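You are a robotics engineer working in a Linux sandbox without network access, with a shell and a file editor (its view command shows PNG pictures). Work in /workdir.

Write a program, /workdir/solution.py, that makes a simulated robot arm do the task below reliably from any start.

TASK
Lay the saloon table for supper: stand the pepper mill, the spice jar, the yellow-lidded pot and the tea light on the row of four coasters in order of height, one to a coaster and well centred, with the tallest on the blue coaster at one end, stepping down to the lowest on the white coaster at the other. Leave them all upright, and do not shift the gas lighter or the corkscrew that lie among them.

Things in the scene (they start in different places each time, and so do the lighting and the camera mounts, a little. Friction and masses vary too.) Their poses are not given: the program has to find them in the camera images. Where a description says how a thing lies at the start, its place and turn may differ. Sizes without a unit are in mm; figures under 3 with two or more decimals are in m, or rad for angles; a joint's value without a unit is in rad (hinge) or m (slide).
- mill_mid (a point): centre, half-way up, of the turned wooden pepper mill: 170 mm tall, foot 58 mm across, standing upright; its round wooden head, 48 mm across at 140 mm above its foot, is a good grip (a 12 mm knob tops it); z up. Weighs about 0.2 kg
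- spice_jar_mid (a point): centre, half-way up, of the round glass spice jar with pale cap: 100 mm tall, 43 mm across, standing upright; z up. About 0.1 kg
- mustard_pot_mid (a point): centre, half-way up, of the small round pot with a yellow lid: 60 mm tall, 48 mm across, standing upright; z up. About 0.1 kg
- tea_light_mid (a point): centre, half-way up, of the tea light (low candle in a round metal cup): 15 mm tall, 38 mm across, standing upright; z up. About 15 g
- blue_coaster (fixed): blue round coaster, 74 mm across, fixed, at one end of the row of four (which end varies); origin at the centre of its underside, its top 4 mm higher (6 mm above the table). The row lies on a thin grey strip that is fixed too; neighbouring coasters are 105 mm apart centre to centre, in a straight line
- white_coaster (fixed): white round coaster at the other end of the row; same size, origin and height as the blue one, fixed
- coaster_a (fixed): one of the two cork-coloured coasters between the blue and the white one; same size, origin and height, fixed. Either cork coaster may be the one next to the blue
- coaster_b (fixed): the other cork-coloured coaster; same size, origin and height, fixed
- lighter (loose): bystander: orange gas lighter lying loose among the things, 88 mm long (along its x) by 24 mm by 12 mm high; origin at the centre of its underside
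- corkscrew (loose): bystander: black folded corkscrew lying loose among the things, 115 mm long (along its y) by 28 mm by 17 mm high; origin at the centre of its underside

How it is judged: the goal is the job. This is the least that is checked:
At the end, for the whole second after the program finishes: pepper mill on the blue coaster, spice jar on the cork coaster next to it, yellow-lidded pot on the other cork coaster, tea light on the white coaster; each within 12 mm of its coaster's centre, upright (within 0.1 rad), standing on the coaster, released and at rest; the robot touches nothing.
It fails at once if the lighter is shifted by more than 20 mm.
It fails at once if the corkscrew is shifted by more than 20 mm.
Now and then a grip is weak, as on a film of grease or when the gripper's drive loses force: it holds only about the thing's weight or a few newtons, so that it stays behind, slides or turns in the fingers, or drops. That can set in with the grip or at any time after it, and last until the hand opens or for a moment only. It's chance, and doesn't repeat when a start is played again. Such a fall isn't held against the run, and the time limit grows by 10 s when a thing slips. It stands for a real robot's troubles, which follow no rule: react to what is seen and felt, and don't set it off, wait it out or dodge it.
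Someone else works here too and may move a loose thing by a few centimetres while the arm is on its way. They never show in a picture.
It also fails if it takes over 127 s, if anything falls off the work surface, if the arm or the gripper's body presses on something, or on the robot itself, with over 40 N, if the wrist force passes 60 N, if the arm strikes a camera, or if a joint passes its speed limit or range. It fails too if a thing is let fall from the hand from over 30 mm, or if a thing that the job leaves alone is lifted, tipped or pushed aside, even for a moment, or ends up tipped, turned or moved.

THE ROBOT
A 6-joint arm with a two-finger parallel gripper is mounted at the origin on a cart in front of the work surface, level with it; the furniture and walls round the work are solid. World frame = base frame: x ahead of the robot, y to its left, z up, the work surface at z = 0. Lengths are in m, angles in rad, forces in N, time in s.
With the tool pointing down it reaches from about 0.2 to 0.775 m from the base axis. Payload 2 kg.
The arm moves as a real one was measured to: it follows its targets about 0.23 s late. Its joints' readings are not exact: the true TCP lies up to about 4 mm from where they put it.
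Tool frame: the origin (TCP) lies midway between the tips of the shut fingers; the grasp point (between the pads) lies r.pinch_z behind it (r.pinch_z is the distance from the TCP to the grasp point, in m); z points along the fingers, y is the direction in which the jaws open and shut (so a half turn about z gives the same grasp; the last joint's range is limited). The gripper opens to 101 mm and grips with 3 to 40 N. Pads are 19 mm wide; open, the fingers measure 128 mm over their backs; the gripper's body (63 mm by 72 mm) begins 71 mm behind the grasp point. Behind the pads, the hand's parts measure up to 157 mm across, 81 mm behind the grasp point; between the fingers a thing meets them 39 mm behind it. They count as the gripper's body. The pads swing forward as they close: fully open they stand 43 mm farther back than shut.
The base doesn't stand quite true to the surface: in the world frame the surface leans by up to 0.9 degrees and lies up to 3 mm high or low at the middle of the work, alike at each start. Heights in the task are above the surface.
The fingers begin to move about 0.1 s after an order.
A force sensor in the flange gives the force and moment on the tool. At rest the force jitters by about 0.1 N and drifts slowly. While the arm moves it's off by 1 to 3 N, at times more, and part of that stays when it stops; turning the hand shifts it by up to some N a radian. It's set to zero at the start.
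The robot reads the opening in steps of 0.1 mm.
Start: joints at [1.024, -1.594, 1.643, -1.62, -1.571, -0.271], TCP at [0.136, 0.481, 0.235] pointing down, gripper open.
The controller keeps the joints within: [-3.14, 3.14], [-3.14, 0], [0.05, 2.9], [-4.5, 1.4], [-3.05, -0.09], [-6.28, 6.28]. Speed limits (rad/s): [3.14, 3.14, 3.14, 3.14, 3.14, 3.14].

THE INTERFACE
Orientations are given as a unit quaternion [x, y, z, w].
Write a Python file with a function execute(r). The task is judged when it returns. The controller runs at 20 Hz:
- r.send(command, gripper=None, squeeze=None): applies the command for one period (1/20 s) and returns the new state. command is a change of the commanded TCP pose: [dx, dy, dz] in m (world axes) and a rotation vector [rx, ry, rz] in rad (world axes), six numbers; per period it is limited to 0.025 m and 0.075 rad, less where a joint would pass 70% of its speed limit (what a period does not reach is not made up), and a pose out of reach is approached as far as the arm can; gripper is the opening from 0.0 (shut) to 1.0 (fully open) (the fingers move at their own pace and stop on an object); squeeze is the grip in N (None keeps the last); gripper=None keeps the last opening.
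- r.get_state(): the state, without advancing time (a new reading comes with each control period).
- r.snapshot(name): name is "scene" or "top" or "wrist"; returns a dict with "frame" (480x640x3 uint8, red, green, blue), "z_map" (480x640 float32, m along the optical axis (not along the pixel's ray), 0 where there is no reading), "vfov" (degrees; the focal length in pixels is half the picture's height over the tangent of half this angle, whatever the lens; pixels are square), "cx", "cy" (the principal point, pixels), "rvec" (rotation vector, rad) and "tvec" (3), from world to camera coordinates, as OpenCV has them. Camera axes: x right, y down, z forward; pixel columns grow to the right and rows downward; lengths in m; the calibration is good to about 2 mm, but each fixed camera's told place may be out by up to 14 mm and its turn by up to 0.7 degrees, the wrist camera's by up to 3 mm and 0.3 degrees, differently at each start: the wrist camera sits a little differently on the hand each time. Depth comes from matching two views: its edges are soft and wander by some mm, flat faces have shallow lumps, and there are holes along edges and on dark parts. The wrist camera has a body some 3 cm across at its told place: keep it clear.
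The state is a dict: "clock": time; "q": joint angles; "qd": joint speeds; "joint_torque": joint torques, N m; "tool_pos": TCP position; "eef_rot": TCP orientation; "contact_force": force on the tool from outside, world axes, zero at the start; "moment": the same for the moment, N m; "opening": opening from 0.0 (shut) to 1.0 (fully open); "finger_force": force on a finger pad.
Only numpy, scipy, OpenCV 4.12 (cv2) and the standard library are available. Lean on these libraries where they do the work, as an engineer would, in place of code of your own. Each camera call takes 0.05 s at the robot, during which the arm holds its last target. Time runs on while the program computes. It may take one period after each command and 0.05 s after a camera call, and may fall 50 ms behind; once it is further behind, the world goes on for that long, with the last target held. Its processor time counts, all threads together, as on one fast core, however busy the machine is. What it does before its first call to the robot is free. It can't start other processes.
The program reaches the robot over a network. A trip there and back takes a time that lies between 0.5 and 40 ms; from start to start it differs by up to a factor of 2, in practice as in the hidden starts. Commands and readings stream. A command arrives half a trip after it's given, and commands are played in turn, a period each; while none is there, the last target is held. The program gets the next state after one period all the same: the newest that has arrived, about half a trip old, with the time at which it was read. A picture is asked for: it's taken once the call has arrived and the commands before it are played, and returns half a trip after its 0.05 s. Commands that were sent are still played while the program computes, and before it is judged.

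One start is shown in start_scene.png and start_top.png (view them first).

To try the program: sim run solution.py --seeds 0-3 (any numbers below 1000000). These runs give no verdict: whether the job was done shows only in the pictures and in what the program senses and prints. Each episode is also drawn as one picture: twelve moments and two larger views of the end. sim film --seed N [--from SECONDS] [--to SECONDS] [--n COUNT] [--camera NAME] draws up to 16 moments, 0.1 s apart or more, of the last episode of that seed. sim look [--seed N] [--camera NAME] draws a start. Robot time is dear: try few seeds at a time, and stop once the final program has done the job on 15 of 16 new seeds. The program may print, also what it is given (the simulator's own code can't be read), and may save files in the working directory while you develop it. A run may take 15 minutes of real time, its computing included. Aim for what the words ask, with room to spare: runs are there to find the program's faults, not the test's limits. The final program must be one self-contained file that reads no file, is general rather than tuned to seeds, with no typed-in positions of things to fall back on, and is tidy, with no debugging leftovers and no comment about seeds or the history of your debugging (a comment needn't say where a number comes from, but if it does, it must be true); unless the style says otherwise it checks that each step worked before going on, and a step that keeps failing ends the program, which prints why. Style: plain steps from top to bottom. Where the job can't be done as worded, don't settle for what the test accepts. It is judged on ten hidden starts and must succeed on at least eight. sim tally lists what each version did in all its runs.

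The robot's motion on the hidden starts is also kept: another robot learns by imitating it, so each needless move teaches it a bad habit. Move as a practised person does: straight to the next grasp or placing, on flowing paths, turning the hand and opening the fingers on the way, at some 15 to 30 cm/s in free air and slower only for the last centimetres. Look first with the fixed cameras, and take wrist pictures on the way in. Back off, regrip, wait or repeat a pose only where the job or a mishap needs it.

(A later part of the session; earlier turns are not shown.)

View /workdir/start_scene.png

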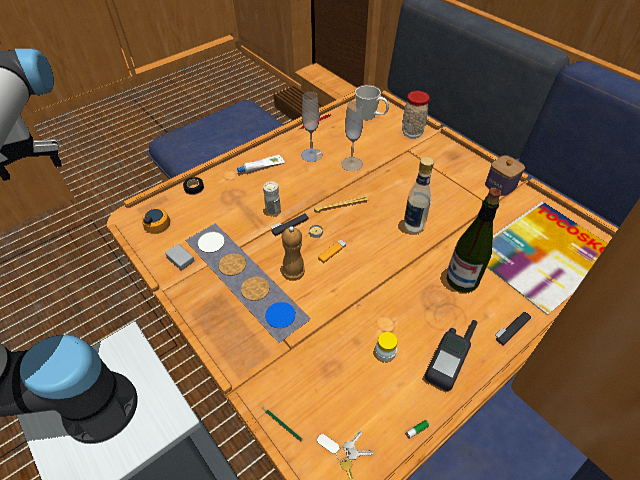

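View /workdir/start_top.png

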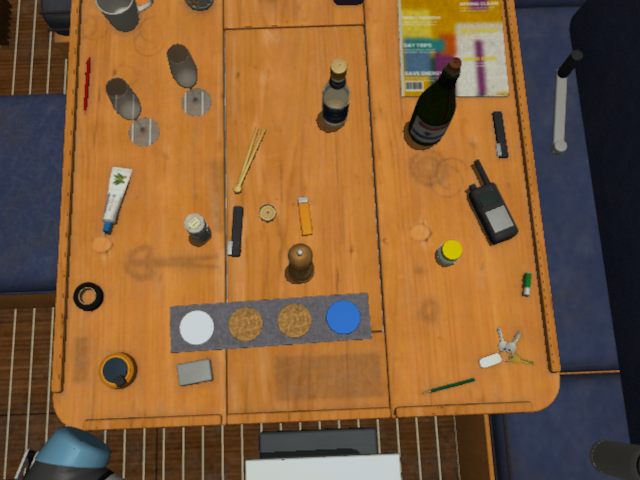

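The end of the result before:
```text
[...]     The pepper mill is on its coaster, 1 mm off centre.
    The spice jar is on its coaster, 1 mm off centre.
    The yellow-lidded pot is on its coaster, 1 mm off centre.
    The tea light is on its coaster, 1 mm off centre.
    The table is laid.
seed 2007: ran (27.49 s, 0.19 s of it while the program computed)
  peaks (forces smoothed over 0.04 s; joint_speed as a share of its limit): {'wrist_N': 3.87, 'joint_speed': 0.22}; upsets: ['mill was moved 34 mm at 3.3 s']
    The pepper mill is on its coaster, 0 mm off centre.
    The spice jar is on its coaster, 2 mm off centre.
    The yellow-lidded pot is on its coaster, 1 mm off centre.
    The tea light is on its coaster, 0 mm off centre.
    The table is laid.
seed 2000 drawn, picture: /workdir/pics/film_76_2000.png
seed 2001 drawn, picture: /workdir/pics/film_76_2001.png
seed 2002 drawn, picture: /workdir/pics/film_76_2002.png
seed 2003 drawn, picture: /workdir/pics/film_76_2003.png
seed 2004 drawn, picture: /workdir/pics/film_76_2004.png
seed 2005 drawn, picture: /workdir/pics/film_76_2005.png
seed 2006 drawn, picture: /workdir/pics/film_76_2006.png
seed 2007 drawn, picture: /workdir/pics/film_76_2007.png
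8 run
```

```bash
cd /workdir; sim run solution.py --seeds 2008-2015 2>&1 | tee fin3.log
```

```bash
cd /workdir; cat solution.py
```

```text
seed 2008: ran (27.22 s, 0.28 s of it while the program computed)
  peaks (forces smoothed over 0.04 s; joint_speed as a share of its limit): {'wrist_N': 3.6, 'joint_speed': 0.24}
  printed:
    The pepper mill is on its coaster, 1 mm off centre.
    The spice jar is on its coaster, 1 mm off centre.
    The yellow-lidded pot is on its coaster, 2 mm off centre.
    The tea light is on its coaster, 3 mm off centre.
    The table is laid.
seed 2009: ran (27.67 s, 0.23 s of it while the program computed)
  peaks (forces smoothed over 0.04 s; joint_speed as a share of its limit): {'wrist_N': 3.77, 'joint_speed': 0.24}; upsets: ['mill was moved 31 mm at 2.0 s']
  printed:
    The pepper mill is on its coaster, 0 mm off centre.
    The spice jar is on its coaster, 1 mm off centre.
    The yellow-lidded pot is on its coaster, 1 mm off centre.
    The tea light is on its coaster, 2 mm off centre.
    The table is laid.
seed 2010: ran (26.3 s, 0.15 s of it while the program computed)
  peaks (forces smoothed over 0.04 s; joint_speed as a share of its limit): {'wrist_N': 3.72, 'joint_speed': 0.25}
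  printed:
    The pepper mill is on its coaster, 1 mm off centre.
    The spice jar is on its coaster, 1 mm off centre.
    The yellow-lidded pot is on its coaster, 2 mm off centre.
    The tea light is on its coaster, 3 mm off centre.
    The table is laid.
seed 2011: ran (29.73 s, 0.15 s of it while the program computed)
  peaks (forces smoothed over 0.04 s; joint_speed as a share of its limit): {'wrist_N': 3.75, 'joint_speed': 0.22}; upsets: ['mill was moved 30 mm at 3.7 s']
  printed:
    At 5.5 s the grip on the pepper mill gave way.
    The pepper mill is on its coaster, 1 mm off centre.
    The spice jar is on its coaster, 1 mm off centre.
    The yellow-lidded pot is on its coaster, 1 mm off centre.
    The tea light is on its coaster, 2 mm off centre.
    The table is laid.
seed 2012: ran (24.6 s, 0.18 s of it while the program computed)
  peaks (forces smoothed over 0.04 s; joint_speed as a share of its limit): {'wrist_N': 3.8, 'joint_speed': 0.21}
  printed:
    The pepper mill is on its coaster, 2 mm off centre.
    The spice jar is on its coaster, 2 mm off centre.
    The yellow-lidded pot is on its coaster, 1 mm off centre.
    The tea light is on its coaster, 1 mm off centre.
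    The table is laid.
seed 2013: ran (28.9 s, 0.18 s of it while the program computed)
  peaks (forces smoothed over 0.04 s; joint_speed as a share of its limit): {'wrist_N': 3.76, 'joint_speed': 0.2}; upsets: ['mill was moved 24 mm at 2.7 s']
  printed:
    The pepper mill is on its coaster, 2 mm off centre.
    At 10.3 s the grip on the spice jar gave way.
    The spice jar is on its coaster, 0 mm off centre.
    The yellow-lidded pot is on its coaster, 1 mm off centre.
    The tea light is on its coaster, 1 mm off centre.
    The table is laid.
seed 2014: ran (26.25 s, 0.2 s of it while the program computed)
  peaks (forces smoothed over 0.04 s; joint_speed as a share of its limit): {'wrist_N': 4.2, 'joint_speed': 0.21}; upsets: ['mill was moved 28 mm at 1.9 s']
  printed:
    The pepper mill is on its coaster, 1 mm off centre.
    The spice jar is on its coaster, 1 mm off centre.
    The yellow-lidded pot is on its coaster, 2 mm off centre.
    The tea light is on its coaster, 3 mm off centre.
    The table is laid.
seed 2015: ran (29.37 s, 0.18 s of it while the program computed)
  peaks (forces smoothed over 0.04 s; joint_speed as a share of its limit): {'wrist_N': 4.33, 'joint_speed': 0.24}; upsets: ['mill was moved 31 mm at 2.5 s']
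  printed:
    The pepper mill is on its coaster, 2 mm off centre.
    At 10.0 s the spice jar is sliding in the fingers.
    The spice jar is on its coaster, 1 mm off centre.
    The yellow-lidded pot is on its coaster, 1 mm off centre.
    The tea light is on its coaster, 3 mm off centre.
    The table is laid.
seed 2008 drawn, picture: /workdir/pics/film_84_2008.png
seed 2009 drawn, picture: /workdir/pics/film_84_2009.png
seed 2010 drawn, picture: /workdir/pics/film_84_2010.png
seed 2011 drawn, picture: /workdir/pics/film_84_2011.png
seed 2012 drawn, picture: /workdir/pics/film_84_2012.png
seed 2013 drawn, picture: /workdir/pics/film_84_2013.png
seed 2014 drawn, picture: /workdir/pics/film_84_2014.png
seed 2015 drawn, picture: /workdir/pics/film_84_2015.png
8 run
```

```text
"""Stand the pepper mill, spice jar, pot and tea light on the coasters, tallest on the blue one.

The fixed cameras give a rough map; wrist pictures taken on the way refine it. Positions are kept
in the table frame: the world frame turned and raised so that the table top is z = 0.
A hand pose is [x, y, z, yaw] of the TCP, with the fingers pointing down.
"""
from contextlib import suppress
from dataclasses import dataclass

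import cv2
import numpy as np
from scipy.ndimage import gaussian_filter1d
from scipy.spatial.transform import Rotation

cv2.setNumThreads(1)

PERIOD = 0.05
REACH = 0.775
FULL_OPENING = 0.101
WORK_CENTRE, WORK_HALF = np.array([0.55, 0.0]), np.array([0.30, 0.48])  # the area that is searched
COASTER_PITCH, COASTER_RADIUS, COASTER_TOP = 0.105, 0.037, 0.006
LOW = 0.025           # the lighter, the corkscrew and the tea light are all lower than this
CARRY_HEIGHT = 0.027  # clears the low things, yet a thing that slips has not far to fall
CENTRED = 0.007       # a thing further than this from its coaster's centre is set down again
UNSEEN = 9.0          # height given to pixels without a depth reading
TRIES = 5


class Mishap(Exception):
    """A step went wrong and is worth another try."""


class Failure(Exception):
    """The job cannot go on."""


@dataclass(eq=False)
class Thing:
    name: str
    coaster: int            # counted from the blue one
    height: float
    radius: float
    face: float             # height of the round upper face that the cameras look for,
    face_radius: float      # its radius,
    face_band: tuple        # and how far below and above that height it reaches
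    width: float            # across the grip
    tips: float             # height of the fingertips above the foot when gripped
    squeeze: float
    sure: float = 0.60      # the score from which a match in a wrist picture counts as the thing
    yellow: bool = False
    xy: np.ndarray = None   # where it stands
    base: float = 0.0       # height of what it stands on
    crown: float = None     # height of the middle of its top above its foot, as the wrist sees it


def supper_things():
    return [
        Thing("pepper mill", coaster=0, height=0.170, radius=0.029, width=0.048, tips=0.124,
              face=0.152, face_radius=0.021, face_band=(0.006, 0.022), squeeze=14),
        Thing("spice jar", coaster=1, height=0.100, radius=0.022, width=0.042, tips=0.064,
              face=0.100, face_radius=0.0205, face_band=(0.005, 0.006), squeeze=12),
        Thing("yellow-lidded pot", coaster=2, height=0.060, radius=0.024, width=0.047, tips=0.021,
              face=0.060, face_radius=0.021, face_band=(0.005, 0.006), squeeze=12, yellow=True),
        Thing("tea light", coaster=3, height=0.015, radius=0.019, width=0.037, tips=0.0045,
              face=0.013, face_radius=0.019, face_band=(0.008, 0.006), squeeze=8, sure=0.68),
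    ]


def distance(a, b):
    return np.linalg.norm(np.subtract(a, b), axis=-1)


def length_of(line):
    return distance(line[1:], line[:-1]).sum()


# ---------------------------------------------------------------------------------------- seeing

def lens_of(shot):
    focal = 240 / np.tan(np.radians(shot["vfov"]) / 2)
    return np.array([[focal, 0, shot["cx"]], [0, focal, shot["cy"]], [0, 0, 1]])


class View:
    """A camera picture in the table frame, with each pixel's height above the table."""

    def __init__(self, shot, row=None):
        self.lens = lens_of(shot)
        self.rgb = shot["frame"]
        self.depth = cv2.medianBlur(shot["z_map"], 3)
        self.rot = cv2.Rodrigues(np.asarray(shot["rvec"], float))[0]
        self.eye = -self.rot.T @ shot["tvec"]

        slope_x, slope_y, level = self.fit_table(row)
        self.lean = Rotation.from_rotvec([slope_y, -slope_x, 0]).as_matrix()
        self.origin = np.array([0, 0, level])
        self.rot, self.eye = self.rot @ self.lean, (self.eye - self.origin) @ self.lean

        k = self.rot[:, 2] @ np.linalg.inv(self.lens)
        v, u = np.ogrid[:480, :640]
        height = self.eye[2] + self.depth * (k[0] * u + k[1] * v + k[2])
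        self.height = np.where(self.depth > 0, height, UNSEEN).astype(np.float32)

    def fit_table(self, row):
        p = self.points(8).reshape(-1, 3)
        p = p[(np.abs(p[:, :2] - WORK_CENTRE) < WORK_HALF).all(1) & (np.abs(p[:, 2]) < 0.04)]
        if row is not None:
            p = p[distance(p[:, None, :2], row).min(1) > 0.07]
        if len(p) < 150:
            raise Mishap("the camera sees too little of the table")
        terms = np.c_[p[:, :2], np.ones(len(p))]
        plane = np.array([0, 0, np.median(p[:, 2])])
        for band in (0.012, 0.006, 0.003, 0.002, 0.002):
            keep = np.abs(terms @ plane - p[:, 2]) < band
            plane = np.linalg.lstsq(terms[keep], p[keep, 2], rcond=None)[0]
        return plane

    def points(self, stride):
        v, u = np.mgrid[:480:stride, :640:stride]
        rays = np.dstack([u, v, np.ones_like(u)]) @ (np.linalg.inv(self.lens).T @ self.rot)
        return self.eye + rays * self.depth[::stride, ::stride, None]

    def height_towards(self, points):
        """Height of whatever is seen in the direction of each point."""
        p = (np.atleast_2d(points) - self.eye) @ self.rot.T @ self.lens.T
        u, v = np.round(p[:, :2] / np.maximum(p[:, 2:], 1e-3)).astype(int).T
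        inside = (u >= 0) & (u < 640) & (v >= 0) & (v < 480)
        return np.where(inside, self.height[v.clip(0, 479), u.clip(0, 639)], UNSEEN)

    def top_at(self, xy, ceiling):
        """Height of the top of what stands at xy, or None if it is hidden."""
        p = self.points(3).reshape(-1, 3)
        z = p[(distance(p[:, :2], xy) < 0.013) & (p[:, 2] < ceiling), 2]
        return np.median(z) if len(z) > 10 else None


class Patch:
    """A level rectangle of cells at some height above the table, as one view shows it."""

    def __init__(self, view, centre, half, level, cell):
        self.cell, self.corner = cell, centre - half
        rows, columns = (2 * np.broadcast_to(half, 2) / cell).astype(int) + 1
        origin = view.rot @ (np.r_[self.corner, level] - view.eye)
        warp = view.lens @ np.c_[view.rot[:, 1] * cell, view.rot[:, 0] * cell, origin]
        rgb = cv2.warpPerspective(view.rgb, warp, (columns, rows),
                                  flags=cv2.INTER_LINEAR | cv2.WARP_INVERSE_MAP)
        self.height = cv2.warpPerspective(view.height, warp, (columns, rows), borderValue=UNSEEN,
                                          flags=cv2.INTER_NEAREST | cv2.WARP_INVERSE_MAP)
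        self.red, self.green, self.blue = cv2.split(rgb.astype(np.float32))
        self.warmth = (self.red - self.blue) / (self.red + self.blue + 10)  # same in shade and sun

    def peak(self, score):
        _, best, _, (j, i) = cv2.minMaxLoc(score)
        return self.corner + self.cell * np.array([i, j]), best

    def offsets(self, radius):
        n = int(radius / self.cell) + 1
        dx, dy = np.mgrid[-n:n + 1, -n:n + 1].astype(np.float32) * self.cell
        return dx, dy, np.hypot(dx, dy) + 1e-9

    @staticmethod
    def correlate(image, kernel):
        return cv2.filter2D(image.astype(np.float32), -1, kernel, borderType=cv2.BORDER_CONSTANT)

    def disc_score(self, mask, ceiling, radius, slack):
        """Up to 1 where the mask fills a disc and is empty round it; hidden cells do not vote."""
        _, _, rho = self.offsets(radius + slack + 0.009)
        inner = rho * (rho < radius - slack)
        outer = (rho > radius + slack) & (rho < radius + slack + 0.009)
        votes = np.where(self.height > ceiling, 0, np.where(mask, 1, -1))
        return self.correlate(votes, (inner / inner.sum() - outer / outer.sum()) / 2)

    def coaster_score(self, index):
        """The share of a coaster's rim that shows its step in colour to the grey strip."""
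        blue, cork = np.maximum(-self.warmth, 0.1), np.maximum(self.warmth, 0)
        feature = (blue, cork, cork, np.log(self.blue + 10))[index]
        gradient = np.gradient(cv2.GaussianBlur(feature, (0, 0), 1.0))
        seen = cv2.erode((self.height < COASTER_TOP + 0.01).astype(np.uint8), np.ones((5, 5)))
        gain = seen / np.maximum(np.hypot(*gradient), 0.075)
        dx, dy, rho = self.offsets(COASTER_RADIUS + 3 * self.cell)
        ring = np.exp(-0.5 * ((rho - COASTER_RADIUS) / self.cell) ** 2)
        ring /= ring.sum()
        return -sum(self.correlate(g * gain, ring * d / rho) for g, d in zip(gradient, (dx, dy)))


def find_row(view):
    """The four coaster centres, blue first, and how well their rims show."""
    patch = Patch(view, WORK_CENTRE, WORK_HALF, COASTER_TOP, 0.002)
    scores = [patch.coaster_score(index) for index in range(4)]
    blue, _ = patch.peak(scores[0] + patch.disc_score(patch.warmth < -0.2, LOW, COASTER_RADIUS, 0))
    angle = np.radians(np.arange(0, 360, 0.25))
    rows = blue + COASTER_PITCH * np.arange(4)[:, None, None] * np.c_[np.cos(angle), np.sin(angle)]
    cells = ((rows - patch.corner) / patch.cell).astype(np.float32)
    support = np.mean([cv2.remap(score, c[None, :, 1], c[None, :, 0], cv2.INTER_LINEAR)[0]
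                       for score, c in zip(scores, cells)], axis=0)
    return rows[:, support.argmax()], support.max()


def find_from_afar(view, thing):
    """The places in a fixed camera's view of the work area that look like the thing, and their scores."""
    level = thing.base + thing.face
    below, above = np.add(thing.face_band, (0.010, 0.006))
    patch = Patch(view, WORK_CENTRE, WORK_HALF, level - below / 2 * (thing.height > LOW), 0.002)
    if thing.height > LOW:
        score = patch.disc_score(patch.height > level - below, level + above, thing.face_radius, 0.003)
        if thing.yellow:
            yellow = (patch.warmth > 0.3) & (patch.green > 0.75 * patch.red)
            score = np.minimum(score, cv2.blur(yellow.astype(np.float32), (9, 9)) + 0.2)
    else:
        # The tea light barely shows in depth: it is a disc paler than the wood, with bright wax.
        wood = cv2.medianBlur((patch.warmth * 255).clip(0, 255).astype(np.uint8), 51) / 255
        daylight = cv2.medianBlur(patch.green.astype(np.uint8), 51)
        pale = patch.warmth < wood - 0.08
        wax = pale & (patch.warmth > 0.25 * wood) & (patch.green > 0.75 * daylight)
        shape = (patch.disc_score(pale, 0.03, thing.radius + 0.002, 0.003)
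                 + patch.disc_score(patch.height > thing.base + 0.004, 0.03, thing.radius, 0.003)) / 2
        score = np.minimum(shape, cv2.blur(wax.astype(np.float32), (9, 9)) + 0.2)
    i, j = np.nonzero(score > 0.55)
    return patch.corner + patch.cell * np.c_[i, j], score[i, j]


def find_nearby(view, thing, xy, base, within):
    """The centre of an upright thing in a wrist view, near xy and with its foot at height base."""
    level = base + thing.face
    below, above = thing.face_band
    patch = Patch(view, xy, within + thing.radius + 0.01, level - below / 2, 0.001)
    score = patch.disc_score(patch.height > level - below, level + above, thing.face_radius, 0)
    if thing.height < LOW:  # the corkscrew's head is of much the same size, but has no wax in it
        wax = (patch.warmth > 0.12) & (patch.red > 55)
        score = score * (cv2.blur(wax.astype(np.float32), (17, 17)) > 0.5)
    return patch.peak(score)


def alignment(source, target, weight):
    """The level turn and shift that bring source points onto target points, as a function."""
    a, b = (np.asarray(p) @ [1, 1j] for p in (source, target))
    mid_a, mid_b = np.average(a, weights=weight), np.average(b, weights=weight)
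    turn = np.sum(weight * (b - mid_b) * np.conj(a - mid_a)) + 0.002  # a single point gives no turn

    def move(xy):
        z = (xy @ [1, 1j] - mid_a) * turn / abs(turn) + mid_b
        return np.stack([z.real, z.imag], axis=-1)
    return move


def highest_per_cell(points, cell):
    points = points[np.argsort(-points[:, 2])]
    _, first = np.unique(np.floor(points[:, :2] / cell) @ [1, 10000], return_index=True)
    return points[first]


class Table:
    """What is known of the table: the coasters, the four things, and all else as a set of points."""

    def __init__(self):
        self.things = supper_things()
        self.row = None     # the coasters' centres, blue first
        self.row_from = {}  # the same as each fixed camera has them
        self.row_seen_close = False
        self.clutter = np.empty((0, 3))
        self.lean, self.origin = np.eye(3), np.zeros(3)

    def to_world(self, pose):
        return np.concatenate([pose[..., :3] @ self.lean.T + self.origin, pose[..., 3:]], axis=-1)

    def from_world(self, pose):
        return np.r_[(pose[:3] - self.origin) @ self.lean, pose[3:]]

    def aligned(self, views):
        """Pair each fixed camera's view with the move that takes its places onto the map."""
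        return [(views[name], alignment(row, self.row, np.ones(4))) for name, row in self.row_from.items()]

    def fixed_views(self, arm):
        return self.aligned({name: View(arm.r.snapshot(name)) for name in self.row_from})

    def survey(self, arm):
        """Map the table from the fixed cameras. One whose view is blocked is left out."""
        views = {}
        for name in ("top", "scene"):
            with suppress(Mishap):
                views[name] = View(arm.r.snapshot(name))
                row, support = find_row(views[name])
                if support > 0.55:
                    self.row_from[name] = row
        if not self.row_from:
            raise Failure("neither fixed camera shows the row of coasters")
        self.row = np.mean(list(self.row_from.values()), axis=0)
        views = self.aligned(views)
        for thing in self.things:
            thing.xy = self.best_sighting(views, thing)
        for view, move in views:
            spread = cv2.morphologyEx(view.height, cv2.MORPH_GRADIENT, np.ones((3, 3)))
            raised = (cv2.medianBlur(view.height, 5) > 0.008) & (view.height < 0.4) & (spread < 0.03)
            p = view.points(2)[raised[::2, ::2]]
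            p = p[(np.abs(p[:, :2] - WORK_CENTRE) < WORK_HALF + [0.05, 0.05]).all(1)]
            p = p[(distance(p[:, :2], arm.pose[:2]) > 0.2) | (p[:, 2] < 0.1)]  # not the hand itself
            p[:, :2] = move(p[:, :2])
            self.add_clutter(p, np.r_[move(view.eye[:2]), view.eye[2]], 0.018)

    def best_sighting(self, views, thing):
        """The likeliest place within reach that no other thing takes up, or None."""
        best, best_score = None, 0
        for view, move in views:
            places, scores = find_from_afar(view, thing)
            places = move(places)
            scores = scores * (distance(places, 0) < REACH + 0.02)
            for other in self.things:
                if other is not thing and other.xy is not None:
                    scores = scores * (distance(places, other.xy) > other.radius + thing.radius - 0.005)
            if scores.max(initial=0) > best_score:
                best, best_score = places[scores.argmax()], scores.max()
< truncated lines 312-583 >
...eturn self.state["finger_force"] > 0.7 * self.squeeze

    def send(self):
        ahead = self.pose + self.LEAD * self.velocity
        step = ahead[:3] - self.sent_position
        turn = (orientation(ahead) * self.sent_rotation.inv()).as_rotvec()
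        scale = 1 / max(1, np.linalg.norm(step) / 0.021, np.linalg.norm(turn) / 0.074)
        self.sent_position = self.sent_position + scale * step
        self.sent_rotation = Rotation.from_rotvec(scale * turn) * self.sent_rotation
        self.state = self.r.send(scale * np.r_[step, turn], min(self.width / FULL_OPENING, 1), self.squeeze)
        self.force_zero += np.clip(self.state["contact_force"] - self.force_zero, -0.1, 0.1)

    def advance(self, time):
        self.time += time
        pose, self.velocity, self.left = self.path.at(self.time)
        miss = self.goal - self.path.poses[-1] - self.shift
        self.shift += miss * min(0.3, 0.006 / (np.linalg.norm(miss) + 1e-9))
        self.pose = pose + self.shift
        self.send()

    def travel(self, corners, rounding, top_speed):
        """Follow a path, yielding the length left each period. `goal` may be corrected meanwhile."""
        self.path = Path(corners, rounding, top_speed, self.velocity)
        self.goal, self.shift, self.time, self.owed = corners[-1], np.zeros(4), 0.0, 0.0
        while self.time < self.path.times[-1] or distance(self.pose, self.goal) > 0.0005:
            time, self.owed = PERIOD + self.owed, 0.0
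            self.advance(time)
            yield self.left
        self.path = None

    def move(self, corners, rounding=0.01, top_speed=0.2):
        for _ in self.travel(corners, rounding, top_speed):
            pass

    def wrist_picture(self):
        """On a path, the time that a picture takes is made up before and after it."""
        if self.path is not None:
            self.advance(PERIOD + self.PICTURE_TIME / 2)
            self.owed = self.PICTURE_TIME / 2
        shot = self.r.snapshot("wrist")
        return dict(shot, tvec=shot["tvec"] + self.camera_error)

    def stop(self):
        self.path, self.velocity = None, np.zeros(4)
        self.send()

    def give_way(self):
        """Stop, and go back to where the hand was last reported to be."""
        self.pose = np.r_[self.state["tool_pos"], self.pose[3:]]
        self.stop()

    def wait(self, seconds, until=lambda: False):
        for _ in range(round(seconds / PERIOD)):
            if until():
                break
            self.send()

    def settle(self):
        """Let the arm catch up, and make good any part of a command that the controller cut off."""
        def arrived():
            return distance(self.state["tool_pos"], self.pose[:3]) < 0.001 or self.pushed(4)

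        self.wait(0.6, until=arrived)
        if not arrived():
            self.sent_position = self.state["tool_pos"].copy()
            self.wait(0.6, until=arrived)

    def pushed(self, newtons):
        """Whether something presses the hand up or aside."""
        force = self.state["contact_force"] - self.force_zero
        return np.hypot(np.hypot(force[0], force[1]), max(force[2], 0)) > newtons


# ------------------------------------------------------------------------------------- the steps

def open_width(thing):
    return thing.width + 0.044


def release_width(thing):
    return thing.width + 0.024


def grip_height(thing):
    """Height of the TCP above the thing's foot while it is gripped."""
    return thing.tips - pad_retreat(thing.width)


def clear_height(table, pose, width):
    """TCP height at which the open fingers are well above any thing that stands between them."""
    tops = [t.base + t.height for t in table.things
            if t.xy is not None and distance(t.xy, pose[:2]) < 0.06]
    return max([pose[2]] + [top + 0.04 - pad_retreat(width) for top in tops])


def plan_reach(arm, table, thing):
    """Corner poses of the way to the thing, and the room that the hand has there."""
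    start, points = table.from_world(arm.pose), table.obstacles(thing)
    shape = hand_shape(open_width(thing), thing.width)
    goal = roomy_pose(np.r_[thing.xy, thing.base + grip_height(thing)], start[3], shape, points)
    room = clearance(goal[None], shape, points)[0]
    if room < 0.002:
        raise Failure(f"there is no room for the fingers round the {thing.name}")
    between_fingers = distance(start[:2], goal[:2]) < (arm.width - thing.width) / 2 - 0.002
    if between_fingers and abs(start[3] - goal[3]) < 0.2:
        return np.array([start, np.r_[goal[:2], start[2], goal[3]], goal]), room
    leave = clear_height(table, start, arm.width)
    enter = max(clear_height(table, goal, open_width(thing)), goal[2] + 0.06)
    return route(start, goal, leave, enter, shape, points), room


def approach(arm, table, thing):
    """Move in on the thing, steering by wrist pictures. Returns False if the way must be replanned."""
    corners, room = plan_reach(arm, table, thing)
    goal, shape = corners[-1].copy(), hand_shape(open_width(thing), thing.width)
    descent = corners[-2, 2] - goal[2]
    length = length_of(corners[:, :3])
    looks = [left for left in (descent + 0.24, descent + 0.10, max(descent, 0.06), 0.024)
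             if 1.15 * left + 0.02 < length]
    for left in arm.travel(table.to_world(corners), 0.025, 0.26):
        if arm.time > 0.2 and arm.pushed(9):
            arm.give_way()
            raise Mishap(f"the hand touched something on its way to the {thing.name}")
        if left < descent + 0.2 and (length - left > 0.07 or left < descent + 0.03):
            arm.width = open_width(thing)
        if looks and left < looks[0]:
            looks.pop(0)
            _, found = table.look(arm, thing)
            if not found and not looks:
                raise Mishap(f"the {thing.name} is not standing where it was expected")
            moved, goal[:2] = distance(goal[:2], thing.xy), thing.xy
            goal[2] = thing.base + grip_height(thing)
            cramped = clearance(goal[None], shape, table.obstacles(thing))[0] < min(room - 0.004, 0.010)
            if cramped or moved > 0.016 + 0.5 * (left - 0.024):
                return False
            arm.goal = table.to_world(goal)
    return True


def reach(arm, table, thing):
    """Bring the open fingers round the thing and see that it stands midway between them."""
    for _ in range(TRIES):
        if approach(arm, table, thing):
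            view, found = table.look(arm, thing)
            if not found:
                raise Mishap(f"the {thing.name} is not between the fingers")
            top = view.top_at(thing.xy, thing.base + thing.height + 0.01)
            if top is not None and distance(thing.xy, arm.position_in(view)[:2]) < 0.004:
                thing.crown = top - thing.base
                return
            arm.settle()
    raise Mishap(f"the hand could not be lined up with the {thing.name}")


def grip(arm, thing):
    """Close on the thing. The fingers aim just inside it, lest they wedge over it if it slips."""
    arm.width, arm.squeeze, arm.gripping = thing.width - 0.0045, thing.squeeze, True
    arm.wait(0.9, until=lambda: arm.firm)
    arm.send()
    if arm.opening > thing.width + 0.006 or not arm.firm:
        raise Mishap(f"the fingers have no firm hold of the {thing.name}")


def measure_hang(arm, table, thing, expected):
    """How far below the TCP a wrist picture puts the held thing's foot."""
    view, _ = table.look(arm, held=thing)
    tcp = arm.position_in(view)
    top = view.top_at(tcp[:2], tcp[2] - expected + thing.height + 0.012)
    return expected if top is None else tcp[2] - top + thing.crown


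def plan_carry(arm, table, thing, hang):
    start, points = table.from_world(arm.pose), table.obstacles(thing)
    hand, load = hand_shape(release_width(thing), thing.width), (0, 0, 0, 0, thing.radius, -hang)
    goal = roomy_pose(np.r_[table.row[thing.coaster], COASTER_TOP + hang], start[3], hand, points)
    cruise = CARRY_HEIGHT + hang
    return route(start, goal, cruise, cruise, hand + [load], points, loaded=True)


def carry(arm, table, thing):
    """Lift the gripped thing a little, take it across and stand it on its coaster."""
    hang, gripped = table.from_world(arm.pose)[2] - thing.base, arm.opening
    corners = plan_carry(arm, table, thing, hang)
    length = length_of(corners[:, :3])
    looks = list(np.arange(0.024, length - 0.08, 0.11)[::-1])
    lifting, was_firm = True, True
    for left in arm.travel(table.to_world(corners), 0.011, 0.20):
        thing.xy = table.from_world(arm.state["tool_pos"])[:2]
        if not (arm.firm or was_firm) or abs(arm.opening - gripped) > 0.002:
            raise Mishap(f"the grip on the {thing.name} gave way")
        was_firm = arm.firm
        if arm.time > 0.3 and arm.pushed(6):
            arm.give_way()
            if left < 0.008:
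                break
            raise Mishap(f"the {thing.name} touched something on its way")
        if arm.firm and (arm.time > 0.17 if lifting else looks and left < looks[0]):
            looks = [mark for mark in looks if mark < left]
            now = measure_hang(arm, table, thing, hang)
            if now - hang > (0.003 if lifting else 0.006):
                raise Mishap(f"the {thing.name} is sliding in the fingers")
            arm.goal = table.to_world(np.r_[table.row[thing.coaster], COASTER_TOP + now, corners[-1, 3]])
            lifting = False
    arm.settle()
    thing.xy, thing.base = table.row[thing.coaster].copy(), COASTER_TOP


def let_go(arm, thing):
    arm.width, arm.gripping = release_width(thing), False
    arm.wait(0.9, until=lambda: arm.opening > thing.width + 0.012)
    if arm.opening <= thing.width + 0.012:
        raise Failure(f"the fingers do not open to release the {thing.name}")


def check_placed(arm, table, thing):
    _, found = table.look(arm, thing)
    if not found:
        raise Mishap(f"the {thing.name} is not standing on its coaster")
    if table.off_centre(thing) > CENTRED:
        raise Mishap(f"the {thing.name} stands {table.off_centre(thing) * 1000:.0f} mm off centre")


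def rise_to(arm, table, height):
    start = table.from_world(arm.pose)
    arm.move(table.to_world(np.array([start, np.r_[start[:2], height, start[3]]])))
    arm.settle()


def resting_spot(table, thing, xy):
    """The nearest place where the thing can stand: its coaster if close, or else clear, level table."""
    if distance(xy, table.row[thing.coaster]) < 0.05:
        return table.row[thing.coaster].copy()
    spots = xy + np.mgrid[-0.08:0.081:0.01, -0.08:0.081:0.01].reshape(2, -1).T
    free = distance(spots[:, None], table.obstacles(thing)[:, :2]).min(1) > thing.radius + 0.015
    from_coaster = distance(spots[:, None], table.row).min(1)
    level = (from_coaster < 0.02) | (from_coaster > COASTER_RADIUS + thing.radius + 0.005)
    return spots[np.argmin(distance(spots, xy) + ~free + 0.05 * ~level)]


def set_down(arm, table, thing):
    """If the thing still hangs in the fingers, lower it to the table."""
    def dropped():
        return arm.opening < thing.width - 0.003 or arm.state["finger_force"] < 0.1

    if dropped():
        return
    hang = measure_hang(arm, table, thing, grip_height(thing))
    start = table.from_world(arm.pose)
    height = start[2] - hang
    if height < table.ground(start[:2]) + 0.005:
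        return
    thing.xy = resting_spot(table, thing, start[:2]) if height > 0.017 else start[:2]
    over, down = np.r_[thing.xy, start[2:]], np.r_[thing.xy, table.ground(thing.xy) + hang + 0.001, start[3]]
    for _ in arm.travel(table.to_world(np.array([start, over, down])), 0.005, 0.12):
        if dropped() or arm.pushed(5):
            arm.width = release_width(thing)
            arm.give_way()
            return


def search(arm, table, thing):
    """Find a thing whose place is unknown: by the fixed cameras, then in a sweep over the work area."""
    for side in (None, 0.25, 0.0, -0.25):
        if side is not None:
            start = table.from_world(arm.pose)
            goal = np.r_[WORK_CENTRE + [0, side], 0.25, start[3]]
            leave = clear_height(table, start, arm.width)
            corners = route(start, goal, leave, goal[2], hand_shape(arm.width, 0), table.obstacles(thing))
            arm.move(table.to_world(corners), 0.025)
            thing.xy = goal[:2]
        if side is None or not table.look(arm, thing, within=0.3)[1]:
            thing.base = 0.0
            thing.xy = table.best_sighting(table.fixed_views(arm), thing)
        if thing.xy is not None:
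            table.forget_clutter_at(thing, 0.02)
            return
    raise Failure(f"the {thing.name} is nowhere to be seen standing; it may have fallen over")


def recover(arm, table, thing):
    """After a mishap, get the hand empty and open, and see where the thing is now."""
    arm.stop()
    if arm.gripping:
        set_down(arm, table, thing)
        let_go(arm, thing)
        arm.wait(0.3)
    if table.look(arm, thing)[1] and not arm.pushed(4):
        return
    rise_to(arm, table, max(thing.height + 0.08, table.from_world(arm.pose)[2] + 0.03))
    if not table.look(arm, thing, within=0.15)[1]:
        thing.xy = None


def lay(arm, table, thing):
    """Stand one thing on its coaster."""
    for _ in range(TRIES):
        try:
            if thing.xy is None:
                search(arm, table, thing)
            reach(arm, table, thing)
            grip(arm, thing)
            carry(arm, table, thing)
            let_go(arm, thing)
            check_placed(arm, table, thing)
        except Mishap as mishap:
            print(f"At {arm.state['clock']:.1f} s {mishap}.")
            recover(arm, table, thing)
        if thing.xy is not None and table.off_centre(thing) <= CENTRED:
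            print(f"The {thing.name} is on its coaster, {table.off_centre(thing) * 1000:.0f} mm off centre.")
            return
    raise Failure(f"the {thing.name} could not be placed in {TRIES} tries")


def displaced_things(arm, table, but):
    """The things that the cameras show to have left their coasters since they were placed."""
    views = table.fixed_views(arm)
    for thing in table.things:
        xy = None if thing is but else table.best_sighting(views, thing)
        if xy is not None and 0.015 < distance(xy, thing.xy) < 0.1:
            thing.xy = xy
    return [thing for thing in table.things if table.off_centre(thing) > CENTRED + 0.002]


def execute(r):
    arm, table = Arm(r), Table()
    try:
        table.survey(arm)
        to_lay = table.things
        for _ in range(3):
            for thing in to_lay:
                lay(arm, table, thing)
            rise_to(arm, table, to_lay[-1].height + 0.065)
            to_lay = displaced_things(arm, table, but=to_lay[-1])
            if not to_lay:
                print("The table is laid.")
                return
        raise Failure("things keep leaving their coasters")
    except (Failure, Mishap) as reason:
        print(f"Stopped: {reason}.")
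```

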